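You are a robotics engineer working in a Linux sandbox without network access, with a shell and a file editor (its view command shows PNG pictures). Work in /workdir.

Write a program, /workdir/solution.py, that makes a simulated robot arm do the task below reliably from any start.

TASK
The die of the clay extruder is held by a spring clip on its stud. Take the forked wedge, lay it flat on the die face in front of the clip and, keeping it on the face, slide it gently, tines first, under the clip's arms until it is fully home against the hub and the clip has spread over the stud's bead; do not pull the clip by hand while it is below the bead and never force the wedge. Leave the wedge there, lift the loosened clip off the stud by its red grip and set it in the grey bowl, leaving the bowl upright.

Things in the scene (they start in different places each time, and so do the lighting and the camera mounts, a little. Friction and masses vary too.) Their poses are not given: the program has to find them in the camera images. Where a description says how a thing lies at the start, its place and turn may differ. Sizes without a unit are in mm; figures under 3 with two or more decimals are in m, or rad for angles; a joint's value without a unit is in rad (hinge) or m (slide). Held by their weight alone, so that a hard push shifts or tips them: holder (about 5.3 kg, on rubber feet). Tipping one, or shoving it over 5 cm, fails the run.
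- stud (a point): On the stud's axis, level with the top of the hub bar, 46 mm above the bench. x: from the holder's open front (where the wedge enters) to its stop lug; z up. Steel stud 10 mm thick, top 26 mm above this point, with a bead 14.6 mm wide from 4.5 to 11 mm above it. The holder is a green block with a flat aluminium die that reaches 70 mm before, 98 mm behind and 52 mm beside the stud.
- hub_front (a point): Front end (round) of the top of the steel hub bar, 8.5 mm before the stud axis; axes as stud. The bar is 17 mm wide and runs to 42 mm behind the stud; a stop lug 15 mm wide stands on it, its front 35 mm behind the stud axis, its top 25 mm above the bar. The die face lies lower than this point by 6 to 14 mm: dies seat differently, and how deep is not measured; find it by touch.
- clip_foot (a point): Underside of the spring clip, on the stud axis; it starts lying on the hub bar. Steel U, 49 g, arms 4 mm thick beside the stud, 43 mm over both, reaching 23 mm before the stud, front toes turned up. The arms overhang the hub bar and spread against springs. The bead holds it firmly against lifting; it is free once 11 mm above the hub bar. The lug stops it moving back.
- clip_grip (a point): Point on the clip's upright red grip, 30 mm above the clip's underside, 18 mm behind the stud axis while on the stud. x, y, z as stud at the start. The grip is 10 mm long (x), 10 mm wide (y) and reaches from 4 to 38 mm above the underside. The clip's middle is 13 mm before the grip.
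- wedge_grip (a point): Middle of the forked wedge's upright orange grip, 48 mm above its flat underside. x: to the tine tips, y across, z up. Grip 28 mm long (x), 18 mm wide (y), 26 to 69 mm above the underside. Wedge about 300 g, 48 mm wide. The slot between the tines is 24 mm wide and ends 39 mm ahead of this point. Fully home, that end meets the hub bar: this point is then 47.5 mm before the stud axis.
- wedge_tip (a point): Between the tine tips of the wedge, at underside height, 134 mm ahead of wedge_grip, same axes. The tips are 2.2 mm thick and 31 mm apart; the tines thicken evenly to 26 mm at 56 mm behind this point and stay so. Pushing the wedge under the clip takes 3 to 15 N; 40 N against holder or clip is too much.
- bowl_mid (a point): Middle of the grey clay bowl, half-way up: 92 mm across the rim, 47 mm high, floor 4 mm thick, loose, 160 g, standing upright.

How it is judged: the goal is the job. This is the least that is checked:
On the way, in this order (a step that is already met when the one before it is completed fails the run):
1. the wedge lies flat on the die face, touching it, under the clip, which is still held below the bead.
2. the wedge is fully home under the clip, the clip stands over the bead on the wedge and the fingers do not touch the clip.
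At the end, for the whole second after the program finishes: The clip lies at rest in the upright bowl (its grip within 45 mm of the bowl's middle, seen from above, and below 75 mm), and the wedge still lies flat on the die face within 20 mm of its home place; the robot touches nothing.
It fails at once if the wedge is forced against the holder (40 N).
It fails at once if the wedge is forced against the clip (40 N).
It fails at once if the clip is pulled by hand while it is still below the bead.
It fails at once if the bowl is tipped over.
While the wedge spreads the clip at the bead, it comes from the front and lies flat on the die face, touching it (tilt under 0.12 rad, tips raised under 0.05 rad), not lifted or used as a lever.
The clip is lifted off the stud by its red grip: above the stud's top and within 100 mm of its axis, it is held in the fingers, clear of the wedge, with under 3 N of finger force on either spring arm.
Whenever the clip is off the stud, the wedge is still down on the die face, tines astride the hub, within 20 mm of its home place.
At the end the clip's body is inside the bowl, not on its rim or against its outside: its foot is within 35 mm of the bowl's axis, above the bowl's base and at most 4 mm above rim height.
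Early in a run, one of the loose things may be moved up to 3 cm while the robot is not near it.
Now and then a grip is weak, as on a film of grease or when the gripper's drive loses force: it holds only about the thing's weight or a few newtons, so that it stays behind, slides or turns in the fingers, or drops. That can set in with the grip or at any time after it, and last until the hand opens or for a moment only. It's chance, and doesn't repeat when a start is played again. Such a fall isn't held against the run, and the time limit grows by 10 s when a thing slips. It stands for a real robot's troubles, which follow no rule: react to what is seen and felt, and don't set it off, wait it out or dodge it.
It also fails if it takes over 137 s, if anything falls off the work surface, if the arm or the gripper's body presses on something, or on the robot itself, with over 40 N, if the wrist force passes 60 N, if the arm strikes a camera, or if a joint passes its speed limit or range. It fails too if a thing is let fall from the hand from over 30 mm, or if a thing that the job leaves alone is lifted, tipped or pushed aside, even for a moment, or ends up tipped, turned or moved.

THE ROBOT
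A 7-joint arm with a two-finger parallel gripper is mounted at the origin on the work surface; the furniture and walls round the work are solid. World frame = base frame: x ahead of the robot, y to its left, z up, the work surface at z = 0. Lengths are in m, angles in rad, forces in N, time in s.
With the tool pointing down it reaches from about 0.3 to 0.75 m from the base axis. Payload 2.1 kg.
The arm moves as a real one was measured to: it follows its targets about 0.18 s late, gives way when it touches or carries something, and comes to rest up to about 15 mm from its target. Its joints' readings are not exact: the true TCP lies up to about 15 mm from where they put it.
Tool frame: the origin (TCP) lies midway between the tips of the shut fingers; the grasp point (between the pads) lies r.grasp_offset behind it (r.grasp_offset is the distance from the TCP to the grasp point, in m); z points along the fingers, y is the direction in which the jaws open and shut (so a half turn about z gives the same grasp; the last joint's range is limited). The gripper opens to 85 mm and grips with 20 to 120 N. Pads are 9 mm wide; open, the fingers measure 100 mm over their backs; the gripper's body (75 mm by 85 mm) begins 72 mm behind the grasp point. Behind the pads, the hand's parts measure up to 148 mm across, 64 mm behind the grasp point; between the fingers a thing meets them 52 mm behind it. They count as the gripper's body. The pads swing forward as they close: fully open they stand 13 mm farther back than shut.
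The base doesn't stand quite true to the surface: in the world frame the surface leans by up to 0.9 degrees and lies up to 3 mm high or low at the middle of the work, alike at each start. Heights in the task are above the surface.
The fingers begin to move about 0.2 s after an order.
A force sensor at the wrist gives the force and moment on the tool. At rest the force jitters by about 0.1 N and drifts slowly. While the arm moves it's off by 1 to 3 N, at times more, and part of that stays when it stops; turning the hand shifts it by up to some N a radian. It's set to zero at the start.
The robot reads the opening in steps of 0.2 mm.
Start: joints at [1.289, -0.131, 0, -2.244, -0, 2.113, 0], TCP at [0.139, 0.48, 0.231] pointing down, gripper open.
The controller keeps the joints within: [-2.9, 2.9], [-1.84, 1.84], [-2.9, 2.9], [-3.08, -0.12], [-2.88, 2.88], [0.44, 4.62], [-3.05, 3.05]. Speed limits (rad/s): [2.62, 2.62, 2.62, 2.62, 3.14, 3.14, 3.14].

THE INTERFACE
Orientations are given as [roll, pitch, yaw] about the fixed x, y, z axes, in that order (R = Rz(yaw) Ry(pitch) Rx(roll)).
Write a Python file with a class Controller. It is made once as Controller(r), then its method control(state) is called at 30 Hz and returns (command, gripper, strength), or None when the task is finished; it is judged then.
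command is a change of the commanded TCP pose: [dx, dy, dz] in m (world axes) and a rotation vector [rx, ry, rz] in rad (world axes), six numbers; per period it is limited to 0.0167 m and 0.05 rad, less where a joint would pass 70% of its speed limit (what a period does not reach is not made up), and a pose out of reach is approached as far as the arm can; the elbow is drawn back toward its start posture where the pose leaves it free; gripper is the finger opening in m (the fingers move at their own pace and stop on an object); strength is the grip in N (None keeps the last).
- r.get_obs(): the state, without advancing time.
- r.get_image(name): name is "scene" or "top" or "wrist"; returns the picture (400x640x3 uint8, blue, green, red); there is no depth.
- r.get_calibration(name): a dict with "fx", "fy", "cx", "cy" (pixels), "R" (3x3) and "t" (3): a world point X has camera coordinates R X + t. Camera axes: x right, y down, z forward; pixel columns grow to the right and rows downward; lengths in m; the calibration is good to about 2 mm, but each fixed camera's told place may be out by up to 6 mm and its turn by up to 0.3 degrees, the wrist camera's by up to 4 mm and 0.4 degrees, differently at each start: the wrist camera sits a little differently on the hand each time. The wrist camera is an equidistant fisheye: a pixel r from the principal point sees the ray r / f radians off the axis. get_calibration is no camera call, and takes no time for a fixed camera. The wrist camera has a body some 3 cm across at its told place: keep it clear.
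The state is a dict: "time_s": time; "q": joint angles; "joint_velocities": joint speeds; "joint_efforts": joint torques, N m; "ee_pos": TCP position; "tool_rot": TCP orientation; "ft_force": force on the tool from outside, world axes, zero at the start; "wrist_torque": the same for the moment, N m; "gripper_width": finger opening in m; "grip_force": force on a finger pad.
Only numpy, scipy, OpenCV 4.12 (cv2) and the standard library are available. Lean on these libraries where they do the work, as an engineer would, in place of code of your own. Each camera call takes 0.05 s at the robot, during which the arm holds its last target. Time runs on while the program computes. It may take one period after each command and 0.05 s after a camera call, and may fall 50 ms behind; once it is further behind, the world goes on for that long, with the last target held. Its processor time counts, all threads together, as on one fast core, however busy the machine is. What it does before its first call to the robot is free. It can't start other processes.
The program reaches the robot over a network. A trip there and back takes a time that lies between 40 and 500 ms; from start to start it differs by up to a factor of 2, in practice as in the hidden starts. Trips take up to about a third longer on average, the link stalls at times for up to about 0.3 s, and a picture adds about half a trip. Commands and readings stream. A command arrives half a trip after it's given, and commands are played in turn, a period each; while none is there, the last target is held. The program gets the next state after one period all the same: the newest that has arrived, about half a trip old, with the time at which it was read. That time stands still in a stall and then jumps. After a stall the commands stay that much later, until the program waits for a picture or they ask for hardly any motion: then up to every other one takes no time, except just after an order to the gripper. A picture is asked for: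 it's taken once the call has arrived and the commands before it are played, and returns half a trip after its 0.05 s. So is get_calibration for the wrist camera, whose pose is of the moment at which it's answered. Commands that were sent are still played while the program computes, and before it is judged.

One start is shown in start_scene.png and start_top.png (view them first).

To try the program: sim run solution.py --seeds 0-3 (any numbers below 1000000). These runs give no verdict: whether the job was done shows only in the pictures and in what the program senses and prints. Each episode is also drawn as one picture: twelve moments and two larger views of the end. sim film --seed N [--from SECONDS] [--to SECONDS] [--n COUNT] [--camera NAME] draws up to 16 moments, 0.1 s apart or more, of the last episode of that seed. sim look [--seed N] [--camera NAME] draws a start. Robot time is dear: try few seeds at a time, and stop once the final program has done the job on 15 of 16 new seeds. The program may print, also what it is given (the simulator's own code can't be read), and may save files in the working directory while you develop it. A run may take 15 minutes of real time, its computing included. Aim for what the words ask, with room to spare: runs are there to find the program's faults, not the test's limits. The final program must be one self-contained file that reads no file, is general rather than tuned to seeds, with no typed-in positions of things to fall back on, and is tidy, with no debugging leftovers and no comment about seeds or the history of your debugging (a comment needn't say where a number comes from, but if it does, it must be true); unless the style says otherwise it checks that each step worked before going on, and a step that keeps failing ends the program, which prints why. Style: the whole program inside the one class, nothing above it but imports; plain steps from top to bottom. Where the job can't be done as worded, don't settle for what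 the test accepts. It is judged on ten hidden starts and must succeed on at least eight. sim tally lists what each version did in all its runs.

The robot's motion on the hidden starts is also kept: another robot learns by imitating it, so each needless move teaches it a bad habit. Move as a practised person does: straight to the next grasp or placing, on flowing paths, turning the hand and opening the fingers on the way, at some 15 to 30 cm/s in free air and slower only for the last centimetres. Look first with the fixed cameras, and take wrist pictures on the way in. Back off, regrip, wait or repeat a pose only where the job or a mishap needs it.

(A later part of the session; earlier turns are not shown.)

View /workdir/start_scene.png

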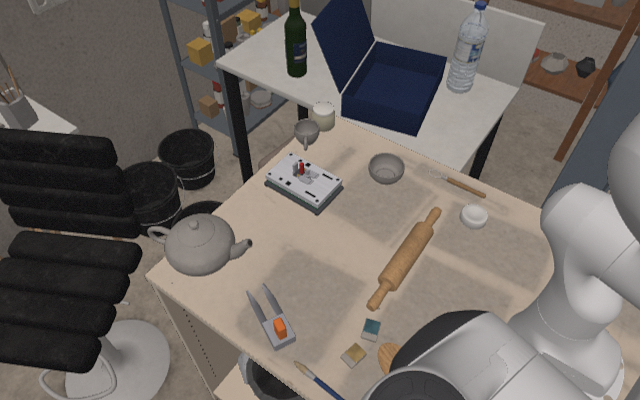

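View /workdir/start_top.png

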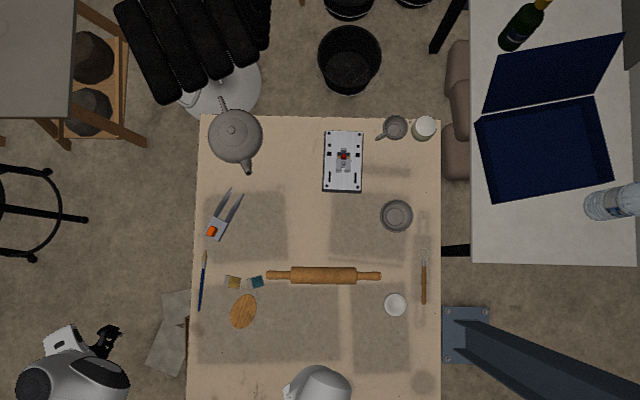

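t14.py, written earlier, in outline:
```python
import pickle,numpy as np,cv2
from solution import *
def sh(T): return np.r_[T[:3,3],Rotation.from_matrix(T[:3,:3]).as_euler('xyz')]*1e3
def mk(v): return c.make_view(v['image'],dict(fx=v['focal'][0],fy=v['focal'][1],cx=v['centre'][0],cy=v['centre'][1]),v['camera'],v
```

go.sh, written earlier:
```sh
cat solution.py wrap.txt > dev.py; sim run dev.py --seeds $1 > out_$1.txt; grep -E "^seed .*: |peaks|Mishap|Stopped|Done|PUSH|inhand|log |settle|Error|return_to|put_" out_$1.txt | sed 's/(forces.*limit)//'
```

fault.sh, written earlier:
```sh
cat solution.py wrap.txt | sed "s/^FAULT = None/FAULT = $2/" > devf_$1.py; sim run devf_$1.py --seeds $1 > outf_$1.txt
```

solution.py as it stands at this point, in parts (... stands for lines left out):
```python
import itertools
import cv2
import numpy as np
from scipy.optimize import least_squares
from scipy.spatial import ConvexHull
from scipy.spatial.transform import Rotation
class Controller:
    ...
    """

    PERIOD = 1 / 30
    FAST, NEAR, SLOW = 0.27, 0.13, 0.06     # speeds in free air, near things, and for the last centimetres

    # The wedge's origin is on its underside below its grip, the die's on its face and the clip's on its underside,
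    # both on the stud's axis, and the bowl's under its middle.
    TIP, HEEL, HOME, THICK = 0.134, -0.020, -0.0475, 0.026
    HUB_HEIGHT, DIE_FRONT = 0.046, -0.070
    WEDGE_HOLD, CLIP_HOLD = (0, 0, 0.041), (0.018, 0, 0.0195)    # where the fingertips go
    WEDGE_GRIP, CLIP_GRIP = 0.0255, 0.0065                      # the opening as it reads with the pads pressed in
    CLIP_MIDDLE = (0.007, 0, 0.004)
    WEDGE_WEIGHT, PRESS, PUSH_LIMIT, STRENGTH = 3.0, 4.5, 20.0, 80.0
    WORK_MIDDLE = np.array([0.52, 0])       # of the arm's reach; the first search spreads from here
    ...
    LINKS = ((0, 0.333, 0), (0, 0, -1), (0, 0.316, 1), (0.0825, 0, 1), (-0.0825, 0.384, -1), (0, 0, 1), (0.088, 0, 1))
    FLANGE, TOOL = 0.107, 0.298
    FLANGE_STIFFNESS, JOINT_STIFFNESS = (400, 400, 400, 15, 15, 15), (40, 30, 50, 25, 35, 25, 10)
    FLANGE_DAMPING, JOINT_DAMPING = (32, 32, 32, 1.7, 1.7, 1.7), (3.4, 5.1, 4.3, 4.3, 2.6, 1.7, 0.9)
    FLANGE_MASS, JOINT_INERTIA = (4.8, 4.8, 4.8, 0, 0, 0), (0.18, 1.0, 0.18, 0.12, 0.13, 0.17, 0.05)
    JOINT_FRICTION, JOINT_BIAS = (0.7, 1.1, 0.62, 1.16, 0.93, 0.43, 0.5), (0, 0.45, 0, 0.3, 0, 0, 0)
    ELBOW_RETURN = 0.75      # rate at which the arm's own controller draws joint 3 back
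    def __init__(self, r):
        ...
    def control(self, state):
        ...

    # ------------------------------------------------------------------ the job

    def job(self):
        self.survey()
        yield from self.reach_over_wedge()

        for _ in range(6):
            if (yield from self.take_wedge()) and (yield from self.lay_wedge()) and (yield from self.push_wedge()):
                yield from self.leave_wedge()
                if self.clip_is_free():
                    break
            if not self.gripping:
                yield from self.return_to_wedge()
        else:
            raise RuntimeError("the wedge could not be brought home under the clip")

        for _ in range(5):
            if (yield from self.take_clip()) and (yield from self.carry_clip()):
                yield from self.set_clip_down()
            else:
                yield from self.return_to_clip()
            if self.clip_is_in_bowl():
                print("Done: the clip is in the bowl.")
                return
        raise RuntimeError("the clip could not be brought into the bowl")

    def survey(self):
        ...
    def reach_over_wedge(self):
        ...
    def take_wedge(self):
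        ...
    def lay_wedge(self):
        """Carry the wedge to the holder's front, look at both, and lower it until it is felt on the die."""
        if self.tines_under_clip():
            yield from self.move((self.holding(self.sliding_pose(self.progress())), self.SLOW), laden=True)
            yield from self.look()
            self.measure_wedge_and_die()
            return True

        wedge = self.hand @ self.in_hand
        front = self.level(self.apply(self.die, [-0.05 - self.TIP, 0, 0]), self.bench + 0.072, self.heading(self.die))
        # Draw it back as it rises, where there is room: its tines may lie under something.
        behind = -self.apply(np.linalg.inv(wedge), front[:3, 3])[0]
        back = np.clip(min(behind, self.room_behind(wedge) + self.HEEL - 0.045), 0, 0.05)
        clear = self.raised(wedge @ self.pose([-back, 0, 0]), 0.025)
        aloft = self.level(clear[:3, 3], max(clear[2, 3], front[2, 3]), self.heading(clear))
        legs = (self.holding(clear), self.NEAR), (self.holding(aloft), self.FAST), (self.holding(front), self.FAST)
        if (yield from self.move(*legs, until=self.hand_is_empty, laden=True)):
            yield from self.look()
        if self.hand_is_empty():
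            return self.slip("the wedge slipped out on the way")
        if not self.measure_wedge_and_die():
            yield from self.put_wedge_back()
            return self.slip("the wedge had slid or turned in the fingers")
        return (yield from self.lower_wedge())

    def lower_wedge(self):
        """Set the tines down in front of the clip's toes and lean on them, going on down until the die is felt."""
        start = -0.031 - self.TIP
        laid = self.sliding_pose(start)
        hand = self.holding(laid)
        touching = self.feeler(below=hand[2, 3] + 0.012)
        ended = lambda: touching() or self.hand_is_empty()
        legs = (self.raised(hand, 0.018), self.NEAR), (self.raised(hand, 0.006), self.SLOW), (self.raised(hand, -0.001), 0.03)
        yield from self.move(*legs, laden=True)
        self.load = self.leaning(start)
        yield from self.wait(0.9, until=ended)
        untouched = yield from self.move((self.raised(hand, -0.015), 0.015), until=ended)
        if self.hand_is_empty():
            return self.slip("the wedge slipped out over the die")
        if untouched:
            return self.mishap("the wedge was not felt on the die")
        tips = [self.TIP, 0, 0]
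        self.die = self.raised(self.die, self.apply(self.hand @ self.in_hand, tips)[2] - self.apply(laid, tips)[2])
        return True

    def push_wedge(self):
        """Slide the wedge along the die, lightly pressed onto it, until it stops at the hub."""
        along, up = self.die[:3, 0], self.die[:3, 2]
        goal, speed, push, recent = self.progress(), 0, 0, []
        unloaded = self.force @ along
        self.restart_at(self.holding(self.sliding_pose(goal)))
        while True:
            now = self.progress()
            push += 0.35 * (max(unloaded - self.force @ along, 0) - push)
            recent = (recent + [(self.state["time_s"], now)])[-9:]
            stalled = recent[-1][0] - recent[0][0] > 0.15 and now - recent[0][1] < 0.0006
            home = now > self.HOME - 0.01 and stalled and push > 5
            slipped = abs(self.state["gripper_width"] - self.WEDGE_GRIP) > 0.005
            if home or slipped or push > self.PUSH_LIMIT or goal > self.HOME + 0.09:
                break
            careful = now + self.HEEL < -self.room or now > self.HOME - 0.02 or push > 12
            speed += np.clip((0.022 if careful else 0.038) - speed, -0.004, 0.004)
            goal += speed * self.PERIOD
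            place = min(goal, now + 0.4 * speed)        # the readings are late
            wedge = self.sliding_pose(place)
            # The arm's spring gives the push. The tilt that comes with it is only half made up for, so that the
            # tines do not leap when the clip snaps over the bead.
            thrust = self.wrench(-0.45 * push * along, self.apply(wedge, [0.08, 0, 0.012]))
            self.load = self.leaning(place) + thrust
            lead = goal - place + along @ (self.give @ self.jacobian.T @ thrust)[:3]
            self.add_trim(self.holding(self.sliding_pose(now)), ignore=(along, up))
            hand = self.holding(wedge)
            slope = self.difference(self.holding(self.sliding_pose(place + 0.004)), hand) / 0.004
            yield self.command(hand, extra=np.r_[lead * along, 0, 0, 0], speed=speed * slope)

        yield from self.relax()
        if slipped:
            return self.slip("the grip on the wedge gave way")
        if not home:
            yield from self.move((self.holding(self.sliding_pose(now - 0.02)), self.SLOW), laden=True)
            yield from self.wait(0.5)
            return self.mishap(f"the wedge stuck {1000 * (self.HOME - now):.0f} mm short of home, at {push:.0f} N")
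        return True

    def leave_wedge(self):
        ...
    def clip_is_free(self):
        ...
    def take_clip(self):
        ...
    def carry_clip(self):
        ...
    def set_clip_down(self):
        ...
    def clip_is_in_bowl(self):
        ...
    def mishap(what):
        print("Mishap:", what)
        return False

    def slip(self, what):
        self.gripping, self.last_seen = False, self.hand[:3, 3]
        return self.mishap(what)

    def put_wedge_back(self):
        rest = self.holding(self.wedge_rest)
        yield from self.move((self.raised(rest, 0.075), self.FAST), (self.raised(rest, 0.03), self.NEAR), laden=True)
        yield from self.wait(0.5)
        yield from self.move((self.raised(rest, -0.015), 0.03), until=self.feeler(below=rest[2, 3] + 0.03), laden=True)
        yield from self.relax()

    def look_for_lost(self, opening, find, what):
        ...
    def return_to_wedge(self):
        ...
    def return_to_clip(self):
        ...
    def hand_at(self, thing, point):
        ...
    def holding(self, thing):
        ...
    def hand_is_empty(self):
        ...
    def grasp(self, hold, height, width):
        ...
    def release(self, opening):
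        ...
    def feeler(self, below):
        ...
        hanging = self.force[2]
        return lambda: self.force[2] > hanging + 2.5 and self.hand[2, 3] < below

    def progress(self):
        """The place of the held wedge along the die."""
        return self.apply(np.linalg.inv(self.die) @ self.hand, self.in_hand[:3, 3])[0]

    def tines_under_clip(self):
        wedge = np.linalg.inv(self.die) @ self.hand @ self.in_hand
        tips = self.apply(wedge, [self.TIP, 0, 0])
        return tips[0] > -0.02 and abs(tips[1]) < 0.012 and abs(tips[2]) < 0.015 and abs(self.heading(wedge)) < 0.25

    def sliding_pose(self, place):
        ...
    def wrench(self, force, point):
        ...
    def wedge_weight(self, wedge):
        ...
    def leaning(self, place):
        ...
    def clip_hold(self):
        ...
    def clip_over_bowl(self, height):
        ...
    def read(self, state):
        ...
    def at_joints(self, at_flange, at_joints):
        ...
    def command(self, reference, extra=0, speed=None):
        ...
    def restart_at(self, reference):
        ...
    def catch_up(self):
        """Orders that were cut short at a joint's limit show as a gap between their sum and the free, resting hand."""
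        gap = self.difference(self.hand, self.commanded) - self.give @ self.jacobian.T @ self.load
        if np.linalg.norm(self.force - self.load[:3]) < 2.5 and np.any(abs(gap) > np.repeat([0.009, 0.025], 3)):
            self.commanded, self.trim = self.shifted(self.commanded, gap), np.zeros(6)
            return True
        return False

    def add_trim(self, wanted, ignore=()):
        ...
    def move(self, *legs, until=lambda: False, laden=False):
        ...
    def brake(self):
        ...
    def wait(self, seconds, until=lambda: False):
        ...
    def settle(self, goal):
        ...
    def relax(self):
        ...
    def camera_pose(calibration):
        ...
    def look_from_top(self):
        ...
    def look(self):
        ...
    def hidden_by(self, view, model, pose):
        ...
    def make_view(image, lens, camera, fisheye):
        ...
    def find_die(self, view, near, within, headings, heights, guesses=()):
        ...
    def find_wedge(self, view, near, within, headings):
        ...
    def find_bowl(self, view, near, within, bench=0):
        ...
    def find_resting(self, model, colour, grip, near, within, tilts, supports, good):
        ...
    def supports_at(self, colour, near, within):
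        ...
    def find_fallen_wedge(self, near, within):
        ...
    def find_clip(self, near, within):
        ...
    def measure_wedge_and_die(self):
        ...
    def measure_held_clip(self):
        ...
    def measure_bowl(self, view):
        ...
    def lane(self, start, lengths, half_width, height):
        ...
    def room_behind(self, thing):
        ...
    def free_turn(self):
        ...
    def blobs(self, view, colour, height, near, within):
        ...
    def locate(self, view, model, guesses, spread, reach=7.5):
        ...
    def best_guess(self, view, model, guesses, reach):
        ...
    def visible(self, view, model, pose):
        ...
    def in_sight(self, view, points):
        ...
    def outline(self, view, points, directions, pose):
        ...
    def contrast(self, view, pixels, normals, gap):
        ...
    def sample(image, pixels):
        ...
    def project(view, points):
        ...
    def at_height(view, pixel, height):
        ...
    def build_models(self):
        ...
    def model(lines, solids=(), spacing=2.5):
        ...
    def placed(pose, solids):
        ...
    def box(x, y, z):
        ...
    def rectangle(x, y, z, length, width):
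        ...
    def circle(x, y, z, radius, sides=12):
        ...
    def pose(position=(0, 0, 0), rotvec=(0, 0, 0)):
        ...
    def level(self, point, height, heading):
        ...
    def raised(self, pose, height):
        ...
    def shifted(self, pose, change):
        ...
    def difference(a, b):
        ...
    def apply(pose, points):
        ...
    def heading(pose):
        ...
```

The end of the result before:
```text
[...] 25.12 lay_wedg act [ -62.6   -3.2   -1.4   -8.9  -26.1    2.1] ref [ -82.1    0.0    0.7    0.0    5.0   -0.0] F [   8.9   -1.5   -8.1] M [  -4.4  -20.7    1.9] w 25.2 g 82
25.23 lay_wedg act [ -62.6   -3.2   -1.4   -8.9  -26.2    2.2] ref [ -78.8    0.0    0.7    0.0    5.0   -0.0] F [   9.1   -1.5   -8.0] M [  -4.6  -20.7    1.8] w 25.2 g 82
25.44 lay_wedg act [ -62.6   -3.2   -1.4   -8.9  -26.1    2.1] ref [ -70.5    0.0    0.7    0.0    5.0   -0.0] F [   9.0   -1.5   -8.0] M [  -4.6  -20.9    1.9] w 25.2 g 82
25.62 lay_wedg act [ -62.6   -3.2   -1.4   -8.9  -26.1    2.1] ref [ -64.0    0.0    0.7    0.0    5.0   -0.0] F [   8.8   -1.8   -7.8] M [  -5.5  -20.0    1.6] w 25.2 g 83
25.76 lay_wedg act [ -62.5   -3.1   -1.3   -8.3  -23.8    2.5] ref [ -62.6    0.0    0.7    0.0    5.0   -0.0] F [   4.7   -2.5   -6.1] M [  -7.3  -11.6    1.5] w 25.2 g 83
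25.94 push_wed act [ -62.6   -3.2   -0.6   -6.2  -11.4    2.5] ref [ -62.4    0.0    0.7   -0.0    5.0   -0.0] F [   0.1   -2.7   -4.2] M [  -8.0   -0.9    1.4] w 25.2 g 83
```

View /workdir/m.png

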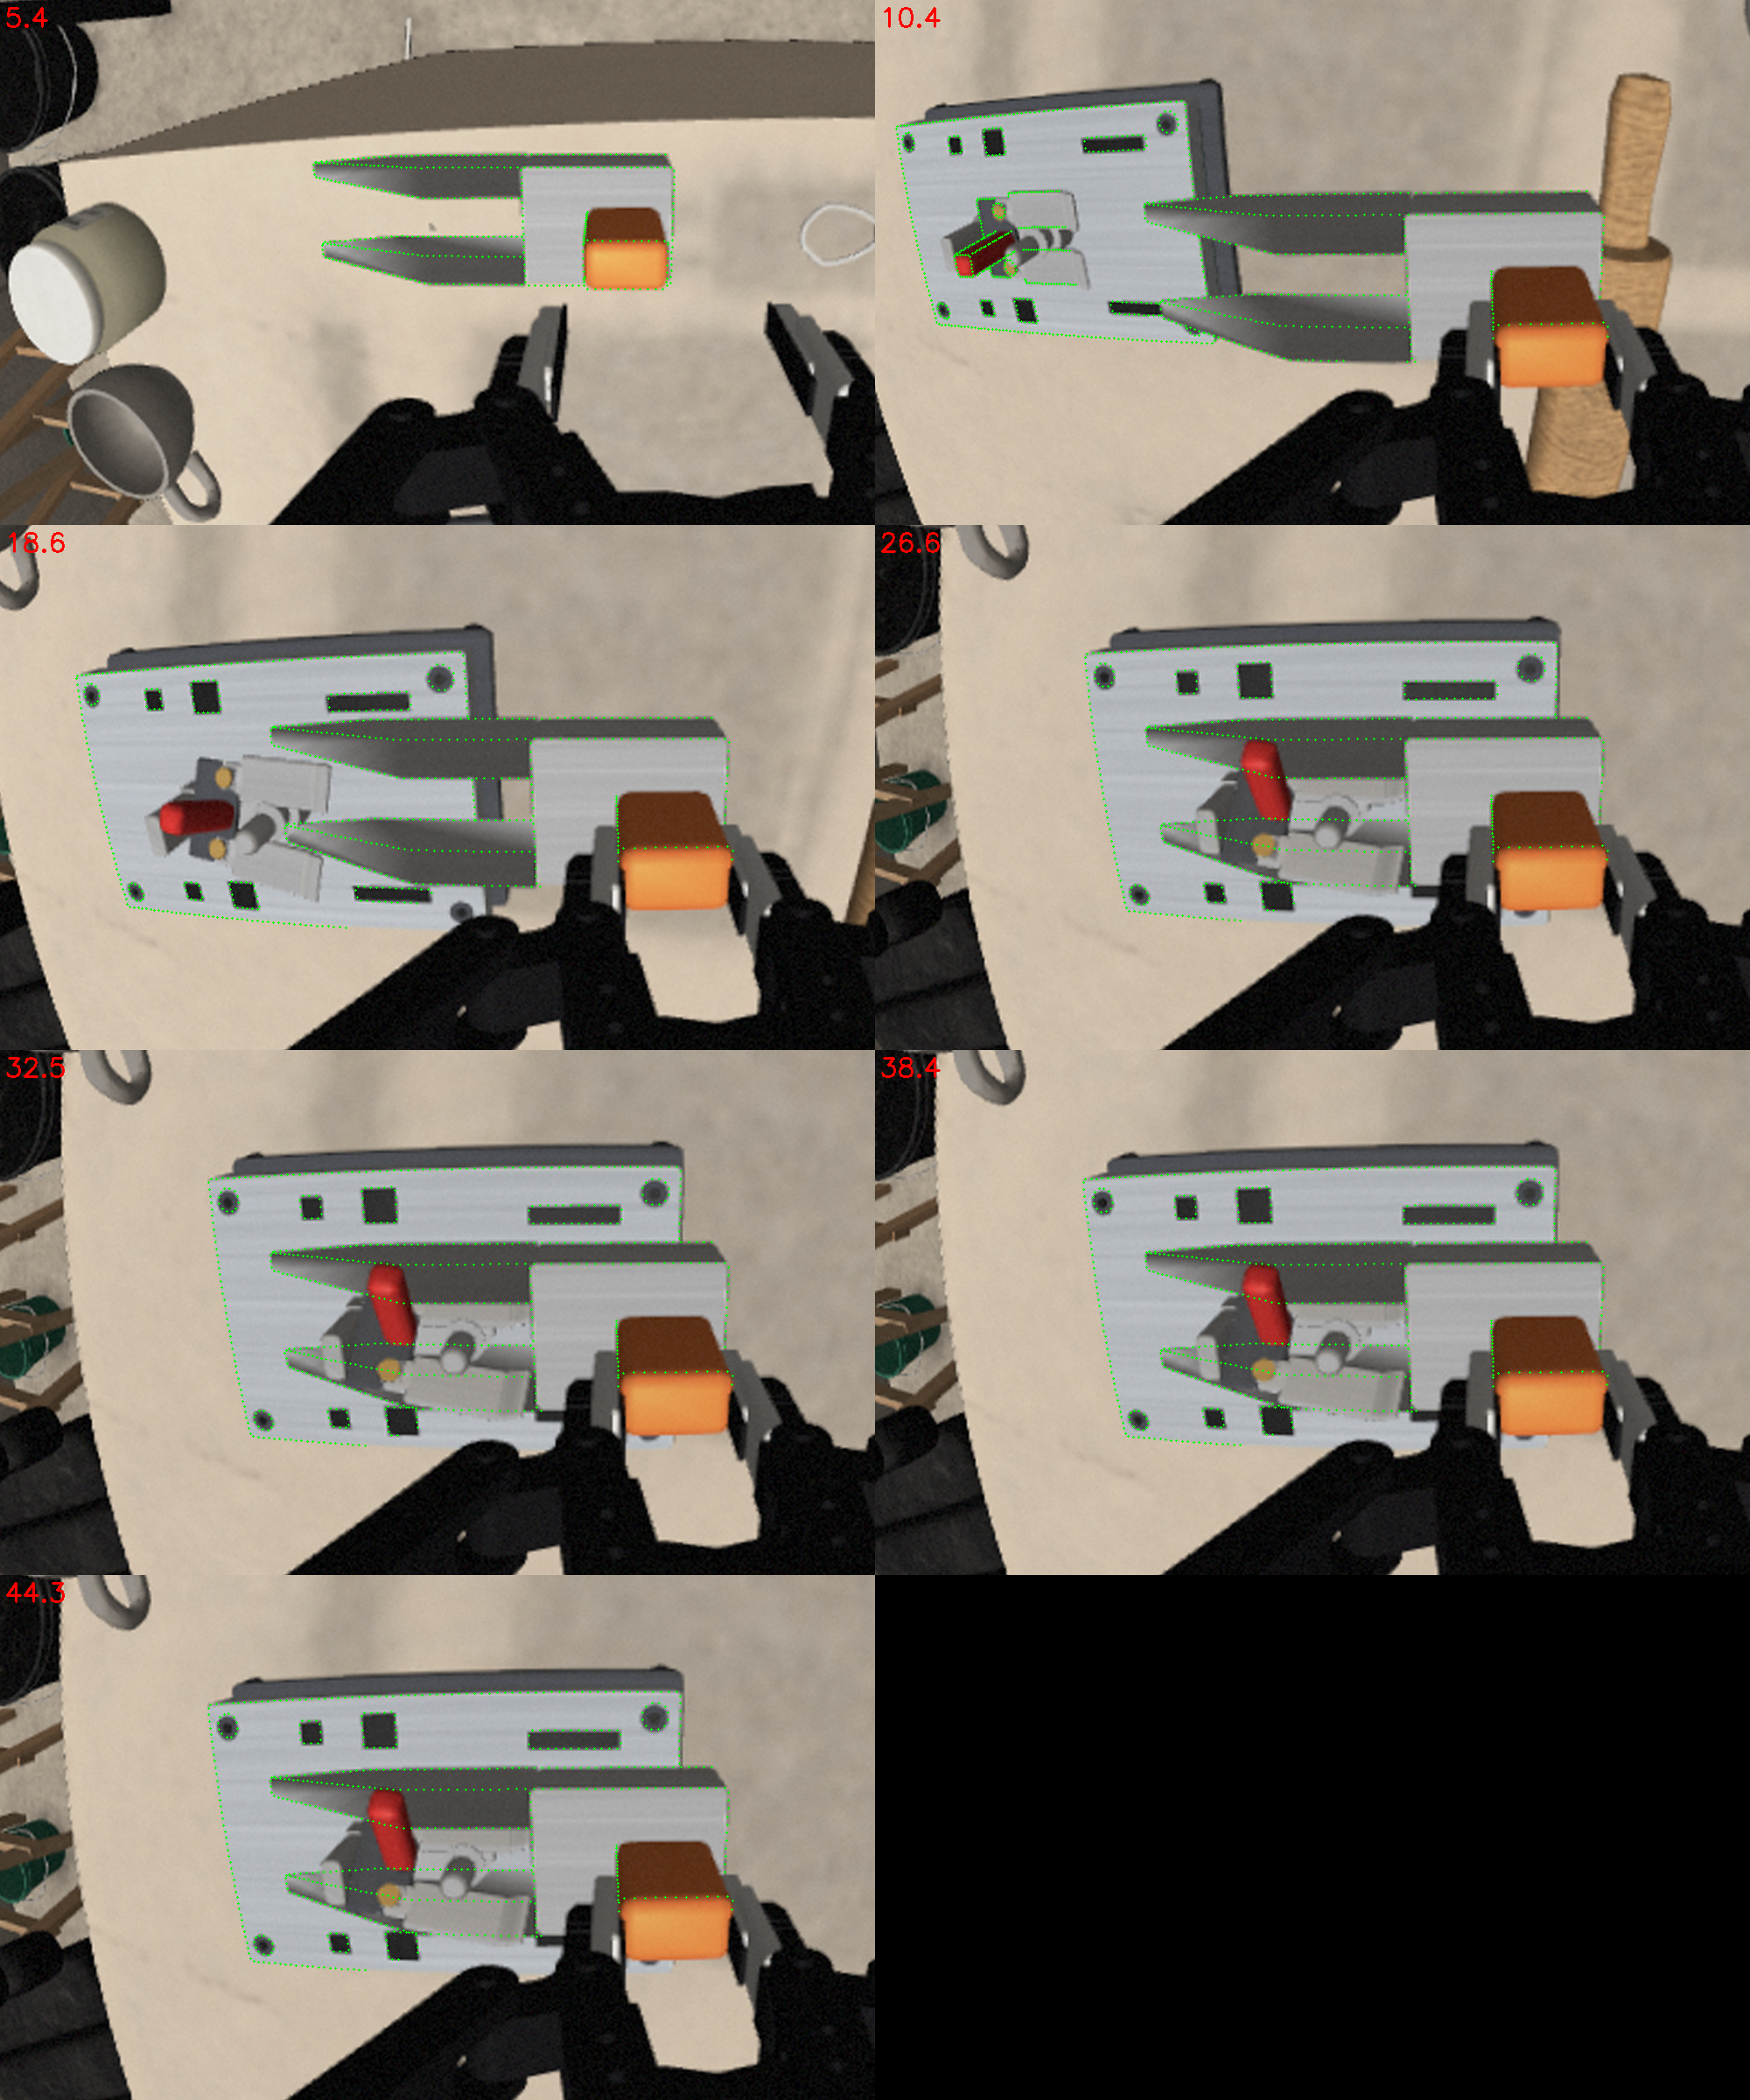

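```bash
cd /workdir && cat > t24.py <<'E'
from t14 import *
import glob
np.set_printoptions(linewidth=200,formatter={'float':lambda x:'%5.1f'%x})
for f in sorted(glob.glob('d/r_*.pk')):
    L,V,F=pickle.load(open(f,'rb'))
    P=[l for l in L if l['phase']=='push_wedge'];Lw=[l for l in L if l['phase']=='leave_wedge']
    if not Lw: continue
    t=Lw[0]['st']['time_s'];i=[i for i,v in enumerate(V) if v['t']>t][0];D=[x for x in F if x[0]==i and x[1]=='die'][-1][2];W=[x for x in F if x[0]==i and x[1]=='wedge'][0][2]
    r=sh(np.linalg.inv(D)@W);l=[l for l in P if l['st']['time_s']<=t][-1];b=sh(np.linalg.inv(l['die'])@l['hand']@l['inh'])
    P=[l for l in P if l['st']['time_s']<=t];X=np.array([(np.linalg.inv(l['die'])@l['hand']@l['inh'])[0,3] for l in P]);Fy=np.array([l['st']['ft_force']@l['die'][:3,1] for l in P]);Mz=np.array([l['st']['wrist_torque']@l['die'][:3,2] for l in P])
    ix=[np.argmin(abs(X-x)) for x in(-.16,-.145,-.135,-.125,-.115,-.09,-.07)]
    print(f[4:-3].ljust(8),'seen y,yaw',r[[1,5]],'believed',b[[1,5]],'err y %5.1f'%(r[1]-b[1]),'Fy',Fy[ix],'Mz',Mz[ix]*10)
E
python3 t24.py
```

```text
479_-79  seen y,yaw [ -1.4 -11.6] believed [ -1.0  -3.6] err y  -0.4 Fy [ -0.1   0.2  -0.2  -0.0  -0.2   0.3   0.4] Mz [ -0.0   0.1  -0.2   0.2   0.7   0.2   0.0]
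490_1    seen y,yaw [  1.9  -5.3] believed [  1.6  -7.7] err y   0.3 Fy [ -0.0   0.1   0.1   0.6  -0.3  -0.2  -0.1] Mz [  0.2   0.1   0.1   0.0   0.1   0.1   0.3]
512_38   seen y,yaw [  0.0   8.7] believed [ -0.0   3.4] err y   0.0 Fy [ -0.2  -0.1  -0.1  -0.3  -0.4   0.0  -0.4] Mz [  0.1   0.0  -0.1  -0.1   0.4   0.1   0.1]
514_92   seen y,yaw [  0.4  -3.3] believed [  0.5   0.0] err y  -0.0 Fy [  0.4  -0.1   0.0  -0.3   0.2   0.3   0.1] Mz [  0.2   0.3   0.3   0.3   0.0   0.2   0.3]
515_74   seen y,yaw [ -0.2  -5.7] believed [  0.2  -1.7] err y  -0.5 Fy [  0.0  -0.0   0.2  -0.7  -0.8   0.2   0.3] Mz [  0.0   0.0  -0.0   0.1   0.0   0.0  -0.1]
522_-57  seen y,yaw [ -2.5   1.0] believed [ -1.4   0.1] err y  -1.1 Fy [ -0.3   0.3  -0.1  -0.0  -0.1   0.2  -0.3] Mz [  0.0   0.3   0.1   0.7   1.1   0.3   0.3]
531_-72  seen y,yaw [  1.1   2.9] believed [  0.5   5.7] err y   0.7 Fy [ -0.0   0.0  -0.1  -0.5  -0.4   0.1   0.1] Mz [  0.4   0.3   0.2   0.2   0.3   0.2   0.4]
532_23   seen y,yaw [  1.0   4.5] believed [  0.5   0.9] err y   0.5 Fy [ -0.2   0.2   0.0  -0.1  -0.6  -0.1  -0.2] Mz [ -0.2   0.0  -0.1  -0.2  -0.6  -0.1  -0.0]
547_-98  seen y,yaw [ -0.6   0.4] believed [  0.1   3.6] err y  -0.6 Fy [  0.3   0.3   0.5   0.3   0.4   0.3  -0.1] Mz [  0.2  -0.1  -0.3  -0.2  -0.5  -0.0   0.0]
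551_-31  seen y,yaw [  1.2   1.2] believed [ -1.0   2.6] err y   2.1 Fy [ -0.0   0.2  -0.7   0.4  -0.4  -0.4  -0.2] Mz [  0.2   0.1  -0.6  -0.2  -0.0  -0.2  -0.0]
559_10   seen y,yaw [  0.5   1.4] believed [ -0.1  -0.1] err y   0.6 Fy [ -0.3  -0.3  -0.0  -0.2  -0.8  -0.2  -0.2] Mz [  0.5   0.2   0.0   0.7   0.3   0.2   0.3]
560_12   seen y,yaw [  0.7   5.2] believed [ -0.6   5.7] err y   1.3 Fy [ -0.0  -0.3  -0.4  -0.5  -0.3   0.0  -0.2] Mz [  0.3   0.1   0.3   0.8   0.0   0.2   0.4]
567_64   seen y,yaw [  0.5  10.7] believed [  0.3   0.7] err y   0.2 Fy [  0.2  -0.0  -0.1   0.1  -0.2  -0.0   0.2] Mz [ -0.0  -0.0  -0.1  -0.1   0.1  -0.1  -0.1]
581_-61  seen y,yaw [ -2.5   7.7] believed [ -0.1  -0.7] err y  -2.4 Fy [ -0.1   0.0   0.2   0.2   0.1  -0.1   0.3] Mz [ -0.0  -0.1  -0.0   0.0   0.4  -0.0   0.1]
588_-20  seen y,yaw [ -0.7   5.7] believed [ -1.0   4.7] err y   0.3 Fy [  0.1  -0.2   0.3  -0.2  -0.6   0.2  -0.4] Mz [  0.3   0.2   0.2   0.3   0.4  -0.1   0.3]
592_54   seen y,yaw [  1.2  -1.8] believed [  1.0  -4.0] err y   0.2 Fy [ -0.4  -0.6  -0.0   0.1  -0.4  -0.1  -0.1] Mz [  0.0   0.0   0.1   0.2   0.4   0.1   0.1]
596_-30  seen y,yaw [ -1.4  -0.6] believed [ -1.3  -0.3] err y  -0.1 Fy [  0.0   0.3  -0.3  -0.0  -0.7  -0.2  -0.2] Mz [ -0.1   0.0   0.3   0.8   0.0   0.2   0.1]
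597_30   seen y,yaw [  2.7  -2.1] believed [  0.1  -1.8] err y   2.6 Fy [  0.4   0.2  -0.1  -0.1   0.1   0.3   0.1] Mz [  0.0   0.1   0.2   0.3   0.2   0.1   0.1]
604_80   seen y,yaw [  2.8 -14.6] believed [  1.8  -5.3] err y   1.0 Fy [ -0.5  -0.0  -0.2  -0.3   0.3  -0.1   0.0] Mz [ -0.2   0.1  -0.0  -0.2  -0.1   0.1   0.0]
605_-29  seen y,yaw [  2.4  16.9] believed [ -1.4  -3.3] err y   3.8 Fy [ -0.0   0.0   0.3  -0.4   0.3   0.4  -0.8] Mz [  0.1   0.1   0.1  -0.5  -0.7  -0.0  -0.5]
```

```bash
cd /workdir && cat >> t24.py <<'E'
    d0=[x for x in F if x[1]=='die' and x[0]>0 and V[x[0]]['t']<P[-1]['st']['time_s']][-1];v=V[d0[0]];cam=c.apply(np.linalg.inv(d0[2]),v['camera'][:3,3])
    print('         dz %.1f'%((P[-1]['die']-d0[2])[2,3]*1e3),'cam',cam*1e3,'inh',c.difference(np.linalg.inv(P[-1]['inh']),c.hand_at(np.eye(4),c.WEDGE_HOLD))*1e3,'%.2f'%d0[3])
E
python3 t24.py | sed 's/Fy.*//' | paste - -
```

```text
479_-79  seen y,yaw [ -1.4 -11.6] believed [ -1.0  -3.6] err y  -0.4 	         dz -2.2 cam [-173.0 -65.5 252.8] inh [ -0.4   2.8   3.7  -2.3  -4.9  -5.6] 0.96
490_1    seen y,yaw [  1.9  -5.3] believed [  1.6  -7.7] err y   0.3 	         dz -0.3 cam [-171.2 -75.6 249.2] inh [ -0.5  -1.2  -0.5   2.5   4.7  -0.7] 0.96
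512_38   seen y,yaw [  0.0   8.7] believed [ -0.0   3.4] err y   0.0 	         dz 0.1 cam [-168.3 -68.3 251.7] inh [ -0.2  -1.7  -0.2   4.1   2.5  -2.6] 0.98
514_92   seen y,yaw [  0.4  -3.3] believed [  0.5   0.0] err y  -0.0 	         dz -1.6 cam [-167.4 -72.7 248.1] inh [ -0.3  -0.3   0.5  -2.9  -5.0  -6.1] 0.94
515_74   seen y,yaw [ -0.2  -5.7] believed [  0.2  -1.7] err y  -0.5 	         dz -0.8 cam [-177.1 -72.3 240.7] inh [ -0.1  -1.2   2.0  -4.2   7.2  -2.7] 0.94
522_-57  seen y,yaw [ -2.5   1.0] believed [ -1.4   0.1] err y  -1.1 	         dz 0.1 cam [-174.7 -76.4 248.2] inh [ -0.3  -0.0   2.3   0.9   8.5  -2.9] 0.97
531_-72  seen y,yaw [  1.1   2.9] believed [  0.5   5.7] err y   0.7 	         dz 0.7 cam [-173.3 -78.8 242.5] inh [ -0.4   1.2   2.4  -4.7   8.8  -1.7] 0.93
532_23   seen y,yaw [  1.0   4.5] believed [  0.5   0.9] err y   0.5 	         dz 0.2 cam [-169.2 -76.9 244.2] inh [ -0.2  -0.2  -3.3  -1.4  -2.2  -5.2] 0.97
547_-98  seen y,yaw [ -0.6   0.4] believed [  0.1   3.6] err y  -0.6 	         dz 8.2 cam [-173.5 -57.7 250.5] inh [  0.6   2.7   7.3 -46.2  -8.0   4.5] 0.97
551_-31  seen y,yaw [  1.2   1.2] believed [ -1.0   2.6] err y   2.1 	         dz -0.3 cam [-152.8 -82.4 245.8] inh [ -1.4   2.8   3.8  -3.7  21.4  -0.9] 0.96
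559_10   seen y,yaw [  0.5   1.4] believed [ -0.1  -0.1] err y   0.6 	         dz 1.5 cam [-178.5 -77.4 245.1] inh [ -0.4  -1.3  -0.1   3.6   7.2   0.7] 0.96
560_12   seen y,yaw [  0.7   5.2] believed [ -0.6   5.7] err y   1.3 	         dz -0.3 cam [-175.5 -75.1 246.7] inh [ -0.5  -1.3   0.7  -0.3   2.8  -6.7] 0.95
567_64   seen y,yaw [  0.5  10.7] believed [  0.3   0.7] err y   0.2 	         dz 1.6 cam [-197.2 -74.9 243.2] inh [ -0.3  -0.2   0.5   4.8   2.2  -3.2] 0.82
581_-61  seen y,yaw [ -2.5   7.7] believed [ -0.1  -0.7] err y  -2.4 	         dz 0.1 cam [-176.1 -67.5 247.7] inh [ -0.3   3.3  -2.1  10.8   4.3  -4.5] 0.78
588_-20  seen y,yaw [ -0.7   5.7] believed [ -1.0   4.7] err y   0.3 	         dz -0.3 cam [-164.9 -62.6 243.1] inh [ -0.5  -0.6   1.2  -1.0   7.0  -1.4] 0.97
592_54   seen y,yaw [  1.2  -1.8] believed [  1.0  -4.0] err y   0.2 	         dz -1.6 cam [-179.3 -83.2 252.1] inh [ -0.5  -1.4   1.9  -6.5   2.1  -6.4] 0.95
596_-30  seen y,yaw [ -1.4  -0.6] believed [ -1.3  -0.3] err y  -0.1 	         dz 1.0 cam [-171.1 -64.9 238.9] inh [ -0.1   0.3   0.6  -1.4   7.7   0.9] 0.97
597_30   seen y,yaw [  2.7  -2.1] believed [  0.1  -1.8] err y   2.6 	         dz 1.1 cam [-185.6 -81.2 247.8] inh [ -1.0  -4.1   1.4  14.4   1.7  -9.8] 0.97
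604_80   seen y,yaw [  2.8 -14.6] believed [  1.8  -5.3] err y   1.0 	         dz 0.9 cam [-175.6 -82.0 248.2] inh [ -0.1   0.1   0.4   6.8   7.0  -2.1] 0.97
605_-29  seen y,yaw [  2.4  16.9] believed [ -1.4  -3.3] err y   3.8 	         dz -0.4 cam [-191.1 -86.8 242.1] inh [ -0.2  -1.1   0.9  -3.0   8.4  -2.6] 0.74
```

```bash
cd /workdir && python3 - <<'E'
s=open('solution.py').read()
def rep(a,b,n=1):
    global s
    assert s.count(a)==n,a
    s=s.replace(a,b)
rep("TIP, HEEL, HOME, THICK = 0.134, -0.020, -0.0475, 0.026","TIP, HEEL, THICK = 0.134, -0.020, 0.026\n    START, HOME = -0.165, -0.0475           # the wedge's place on the die: just short of the clip's toes, and at the hub")
old=s[s.index("    def lower_wedge("):s.index("    def push_wedge(")]
new='''    def lower_wedge(self):
        """Set the tines down in front of the clip's toes, check the aim, and lean on them until the die is felt."""
        hand = self.holding(self.sliding_pose(self.START))
        touching = self.feeler(below=hand[2, 3] + 0.012)
        ended = lambda: touching() or self.hand_is_empty()
        legs = (self.raised(hand, 0.018), self.NEAR), (self.raised(hand, 0.006), self.SLOW), (self.raised(hand, -0.001), 0.03)
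        yield from self.move(*legs, laden=True)
        self.load = self.leaning(self.START)
        yield from self.wait(0.1)
        yield from self.look()
        if self.hand_is_empty() or not self.measure_wedge_and_die():
            return self.slip("the wedge slipped over the die")
        if (yield from self.move((self.raised(self.hand, -0.015), 0.015), until=ended)):
            return self.mishap("the wedge was not felt on the die")
        tips = self.apply(np.linalg.inv(self.die) @ self.hand @ self.in_hand, [self.TIP, 0, 0])
        self.die = self.raised(self.die, tips[2])
        return True

'''
rep(old,new)
rep('''            yield from self.move((self.holding(self.sliding_pose(now - 0.02)), self.SLOW), laden=True)
            yield from self.wait(0.5)
''','''            yield from self.withdraw_wedge()
''')
rep('''    def put_wedge_back(self):''','''    def withdraw_wedge(self):
        """Draw the tines right out, so that both can get under the clip's arms again."""
        legs = [(self.holding(self.sliding_pose(place)), 0.04) for place in np.linspace(self.progress(), self.START, 6)[1:]]
        if not (yield from self.move(*legs, until=lambda: self.force @ self.die[:3, 0] > 0.75 * self.PUSH_LIMIT, laden=True)):
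            yield from self.relax()
            raise RuntimeError("the wedge is jammed under the clip")
        yield from self.wait(0.5)

    def put_wedge_back(self):''')
rep("tines_under_clip","tines_at_clip",2)
rep("return tips[0] > -0.02 and abs(tips[1]) < 0.012 and abs(tips[2]) < 0.015 and","return tips[0] > -0.04 and abs(tips[1]) < 0.012 and tips[2] < 0.004 + self.depth * (tips[0] > -0.025) and")
open('solution.py','w').write(s)
E
grep -n "def tines_at_clip" -A5 solution.py
```

```text
368:    def tines_at_clip(self):
369-        wedge = np.linalg.inv(self.die) @ self.hand @ self.in_hand
370-        tips = self.apply(wedge, [self.TIP, 0, 0])
371-        return tips[0] > -0.04 and abs(tips[1]) < 0.012 and tips[2] < 0.004 + self.depth * (tips[0] > -0.025) and abs(self.heading(wedge)) < 0.25
372-
373-    def sliding_pose(self, place):
```

```bash
cd /workdir && python3 - <<'E'
s=open('solution.py').read()
def rep(a,b,n=1):
    global s
    assert s.count(a)==n,a
    s=s.replace(a,b)
rep("tips[2] < 0.004 + self.depth * (tips[0] > -0.025) and","abs(tips[2]) < 0.015 and")
rep('''        if (yield from self.move(*legs, until=self.hand_is_empty, laden=True)):
            yield from self.look()
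        if self.hand_is_empty():
            return self.slip("the wedge slipped out on the way")
        if not self.measure_wedge_and_die():
            yield from self.put_wedge_back()
            return self.slip("the wedge had slid or turned in the fingers")
        return (yield from self.lower_wedge())
''','''        yield from self.move(*legs, until=self.hand_is_empty, laden=True)
        return (yield from self.aim_wedge()) and (yield from self.lower_wedge())

    def aim_wedge(self):
        """Measure the held wedge and the die in one picture. A wedge that sits badly is put back, to be taken anew."""
        if not self.hand_is_empty():
            yield from self.look()
        if self.hand_is_empty():
            return self.slip("the wedge slipped out of the fingers")
        if not self.measure_wedge_and_die():
            yield from self.put_wedge_back()
            return self.slip("the wedge had slid or turned in the fingers")
        return True
''')
rep('''        yield from self.look()
        if self.hand_is_empty() or not self.measure_wedge_and_die():
            return self.slip("the wedge slipped over the die")
        if (yield from self.move((self.raised(self.hand, -0.015), 0.015), until=ended)):
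            return self.mishap("the wedge was not felt on the die")
''','''        if not (yield from self.aim_wedge()):
            return False
        if (yield from self.move((self.raised(self.hand, -0.015), 0.015), until=lambda: touching() or self.hand_is_empty())):
            return self.mishap("the wedge was not felt on the die")
        if self.hand_is_empty():
            return self.slip("the wedge slipped out over the die")
''')
rep('''        ended = lambda: touching() or self.hand_is_empty()
''','')
rep('''        yield from self.move((self.raised(rest, 0.075), self.FAST), (self.raised(rest, 0.03), self.NEAR), laden=True)
''','''        legs = (self.raised(self.hand, 0.04), self.NEAR), (self.raised(rest, 0.09), self.FAST), (self.raised(rest, 0.03), self.NEAR)
        yield from self.move(*legs, laden=True)
''')
rep('''        if np.linalg.norm(self.force - self.load[:3]) < 2.5 and np.any''','''        free = self.load[2] <= 0 and np.linalg.norm(self.force - self.load[:3]) < 2.5
        if free and np.any''')
rep('''        for _ in range(6):
            if (yield from self.take_wedge())''','''        for _ in range(5):
            if (yield from self.take_wedge())''')
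open('solution.py','w').write(s)
E
sh go.sh 120-122; sh fault.sh 114 "('push_wedge',0.0,'side',-0.006)"; cat outf_114.txt; grep -E "^ +(die|wedge)" out_120-122.txt
```

```text
seed 120: ran (30.82 s, 0.85 s of it while the program computed)
  peaks : {'wrist_N': 16.21, 'joint_speed': 0.36}
    Done: the clip is in the bowl.
    PUSH beadF 14.7 pitch -15..35 |y| 3.8 tipz -1.6..2.3 end -47.7 bowlF 4.5 turn 0.01
    inhand [-0.2  0.2 -1.5  6.6 -3.3 -5.8]
    log 551_-62 room 0.21100000000000016 depth 0.01032947732023183 t 28.2833
seed 121: ran (28.31 s, 0.84 s of it while the program computed)
  peaks : {'wrist_N': 11.06, 'joint_speed': 0.43}
    Done: the clip is in the bowl.
    PUSH beadF 10.5 pitch -3..21 |y| 2.0 tipz -2.0..0.0 end -48.3 bowlF 8.2 turn 0.00
    inhand [-0.4 -0.5 -2.2 -0.5 -6.3 -6.9]
    log 572_54 room 0.24000000000000019 depth 0.01072274859893324 t 26.2417
seed 122: ran (29.51 s, 0.84 s of it while the program computed)
  peaks : {'wrist_N': 12.08, 'joint_speed': 0.25}
    Done: the clip is in the bowl.
    PUSH beadF 10.4 pitch -7..29 |y| 1.2 tipz -2.6..0.0 end -47.6 bowlF 6.7 turn 0.01
    inhand [-0.3  0.8  2.  -3.8 -0.4 -5.3]
    log 569_54 room 0.25 depth 0.012400582026967817 t 27.075
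seed 120 drawn, picture: /workdir/pics/film_30_120.png
seed 121 drawn, picture: /workdir/pics/film_30_121.png
seed 122 drawn, picture: /workdir/pics/film_30_122.png
seed 114: ran (37.82 s, 0.96 s of it while the program computed)
  peaks (forces smoothed over 0.04 s; joint_speed as a share of its limit): {'wrist_N': 25.91, 'joint_speed': 0.36}
  printed:
        die [549.3 -89.8  36.    0.    0.  123. ] 0.92
        die [550.1 -89.9  32.    0.    0.  124.3] 0.93
        wedge [ 467.5 -312.1   -0.    -0.     0.   -29.5] 0.85
        bowl [412.  100.1   0.   -0.    0.   -0. ] 0.98
    [0.0] reach_over_wedge
        fingers [ 0.2 -0.6 -1.  -0.  -0.  -0. ] 1.00
        wedge [ 477.8 -311.     6.    -6.5   -3.4  -41.7] 0.82
    [5.4] take_wedge
    [7.8] lay_wedge
        wedge [ 364.7 -112.4   78.   -11.9    8.1  123.4] 0.79
        die [564.6 -90.5  44.3 -26.1 -12.7 115.6] 0.96
        clip [564.6 -90.7  54.8 -26.2 -12.6 119.6] 0.76
        wedge [ 400.6 -107.7   42.2  -20.4   -7.5  111. ] 0.77
        die [564.8 -86.7  44.1 -26.6 -10.7 121.9] 0.96
    [12.6] push_wedge
    Mishap: the wedge stuck 65 mm short of home, at 20 N
    [18.9] take_wedge
    [18.9] lay_wedge
        wedge [ 402.5 -110.9   42.6  -25.3   -5.3  115.1] 0.76
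        die [564.8 -86.8  44.2 -28.6 -11.3 121.2] 0.95
    [20.2] push_wedge
    [24.6] leave_wedge
        die [564.6 -88.4  40.8 -25.  -16.9 117.2] 0.94
        wedge [-48.3  -0.    0.    0.   -0.   -1.9] 0.82
        clip [ 1.   0.2 26.2  4.3  8.1 15.4] 0.85
    [27.3] take_clip
    [29.2] carry_clip
        clip [418.5  98.8  77.3 -18.2   8.  104.2] 0.95
        bowl [455.8 103.3  -0.    0.    0.    0. ] 0.61
    [32.1] set_clip_down
        bowl [458.4 101.    2.5  -0.    0.   -0. ] 0.53
        clip [450.6 101.2  29.4 -27.6  23.4 126.6] 0.96
        clip [450.4 102.6  24.  -24.3  12.8 130.7] 0.97
    Done: the clip is in the bowl.
    PUSH beadF 24.8 pitch -6..35 |y| 5.2 tipz -2.3..0.3 end -47.8 bowlF 6.7 turn 0.01
    inhand [-0.3  1.7 -1.7  9.1 -2.2 -9. ]
    log 549_-90 room 0.21700000000000016 depth 0.010480883936727449 t 35.4417
seed 114 drawn, picture: /workdir/pics/film_31_114.png
1 run
        die [551.2 -61.9  36.    0.    0.   98.2] 0.95
        wedge [ 451.1 -208.1   -0.    -0.     0.    88.9] 0.95
        wedge [ 456.5 -210.     6.4   -7.    -0.4   73.5] 0.82
        wedge [367.2 -78.7  79.7 -10.    3.2  96.6] 0.77
        die [560.6 -64.8  44.6 -28.7 -15.7  82.8] 0.95
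        wedge [395.9 -77.2  42.6 -24.6  -8.3  78.6] 0.77
        die [560.4 -61.3  44.6 -29.8 -11.8  86.6] 0.97
        die [560.5 -62.4  40.6 -31.4 -14.7  84. ] 0.96
        wedge [-48.6  -1.1  -0.1   0.1  -0.1   2.9] 0.84
        die [572.   53.8  36.   -0.    0.   47.8] 0.96
        wedge [ 428.9 -202.2   -0.    -0.     0.   576.9] 0.90
        wedge [ 441.8 -206.4    5.9  -15.4    4.7  595.4] 0.82
        wedge [387.6  49.2  79.3  -2.4   3.6  50. ] 0.79
        die [586.3  56.9  44.5 -21.4 -21.2  47.1] 0.97
        wedge [421.8  48.9  41.6 -20.3 -15.6  43. ] 0.78
        die [585.7  58.5  44.2 -19.4 -17.5  48. ] 0.98
        die [585.2  55.7  39.9 -16.9 -14.6  45.8] 0.99
        wedge [-48.7   2.5   0.1   0.1  -0.2  -5. ] 0.83
        die [ 568.9   53.7   36.    -0.     0.  -178.1] 0.92
        die [ 569.8   53.7   32.    -0.     0.  -177.6] 0.93
        wedge [411.8 171.9   0.    0.    0.   24.3] 0.97
        wedge [435.3 175.7   8.7   2.3 -11.2  -1.5] 0.82
        wedge [ 389.4   85.6   80.4    8.     4.5 -187.5] 0.77
        die [ 589.7   50.6   44.4  -13.5  -25.  -182.2] 0.96
        wedge [ 428.2   80.9   39.9  -14.9  -24.9 -185.3] 0.77
        die [ 588.8   51.9   43.7  -15.3  -23.2 -181.6] 0.97
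        die [ 588.8   49.5   38.9  -14.2  -21.5 -183.1] 0.97
        wedge [-48.6   1.9   0.    0.1  -0.1  -0.7] 0.83
```

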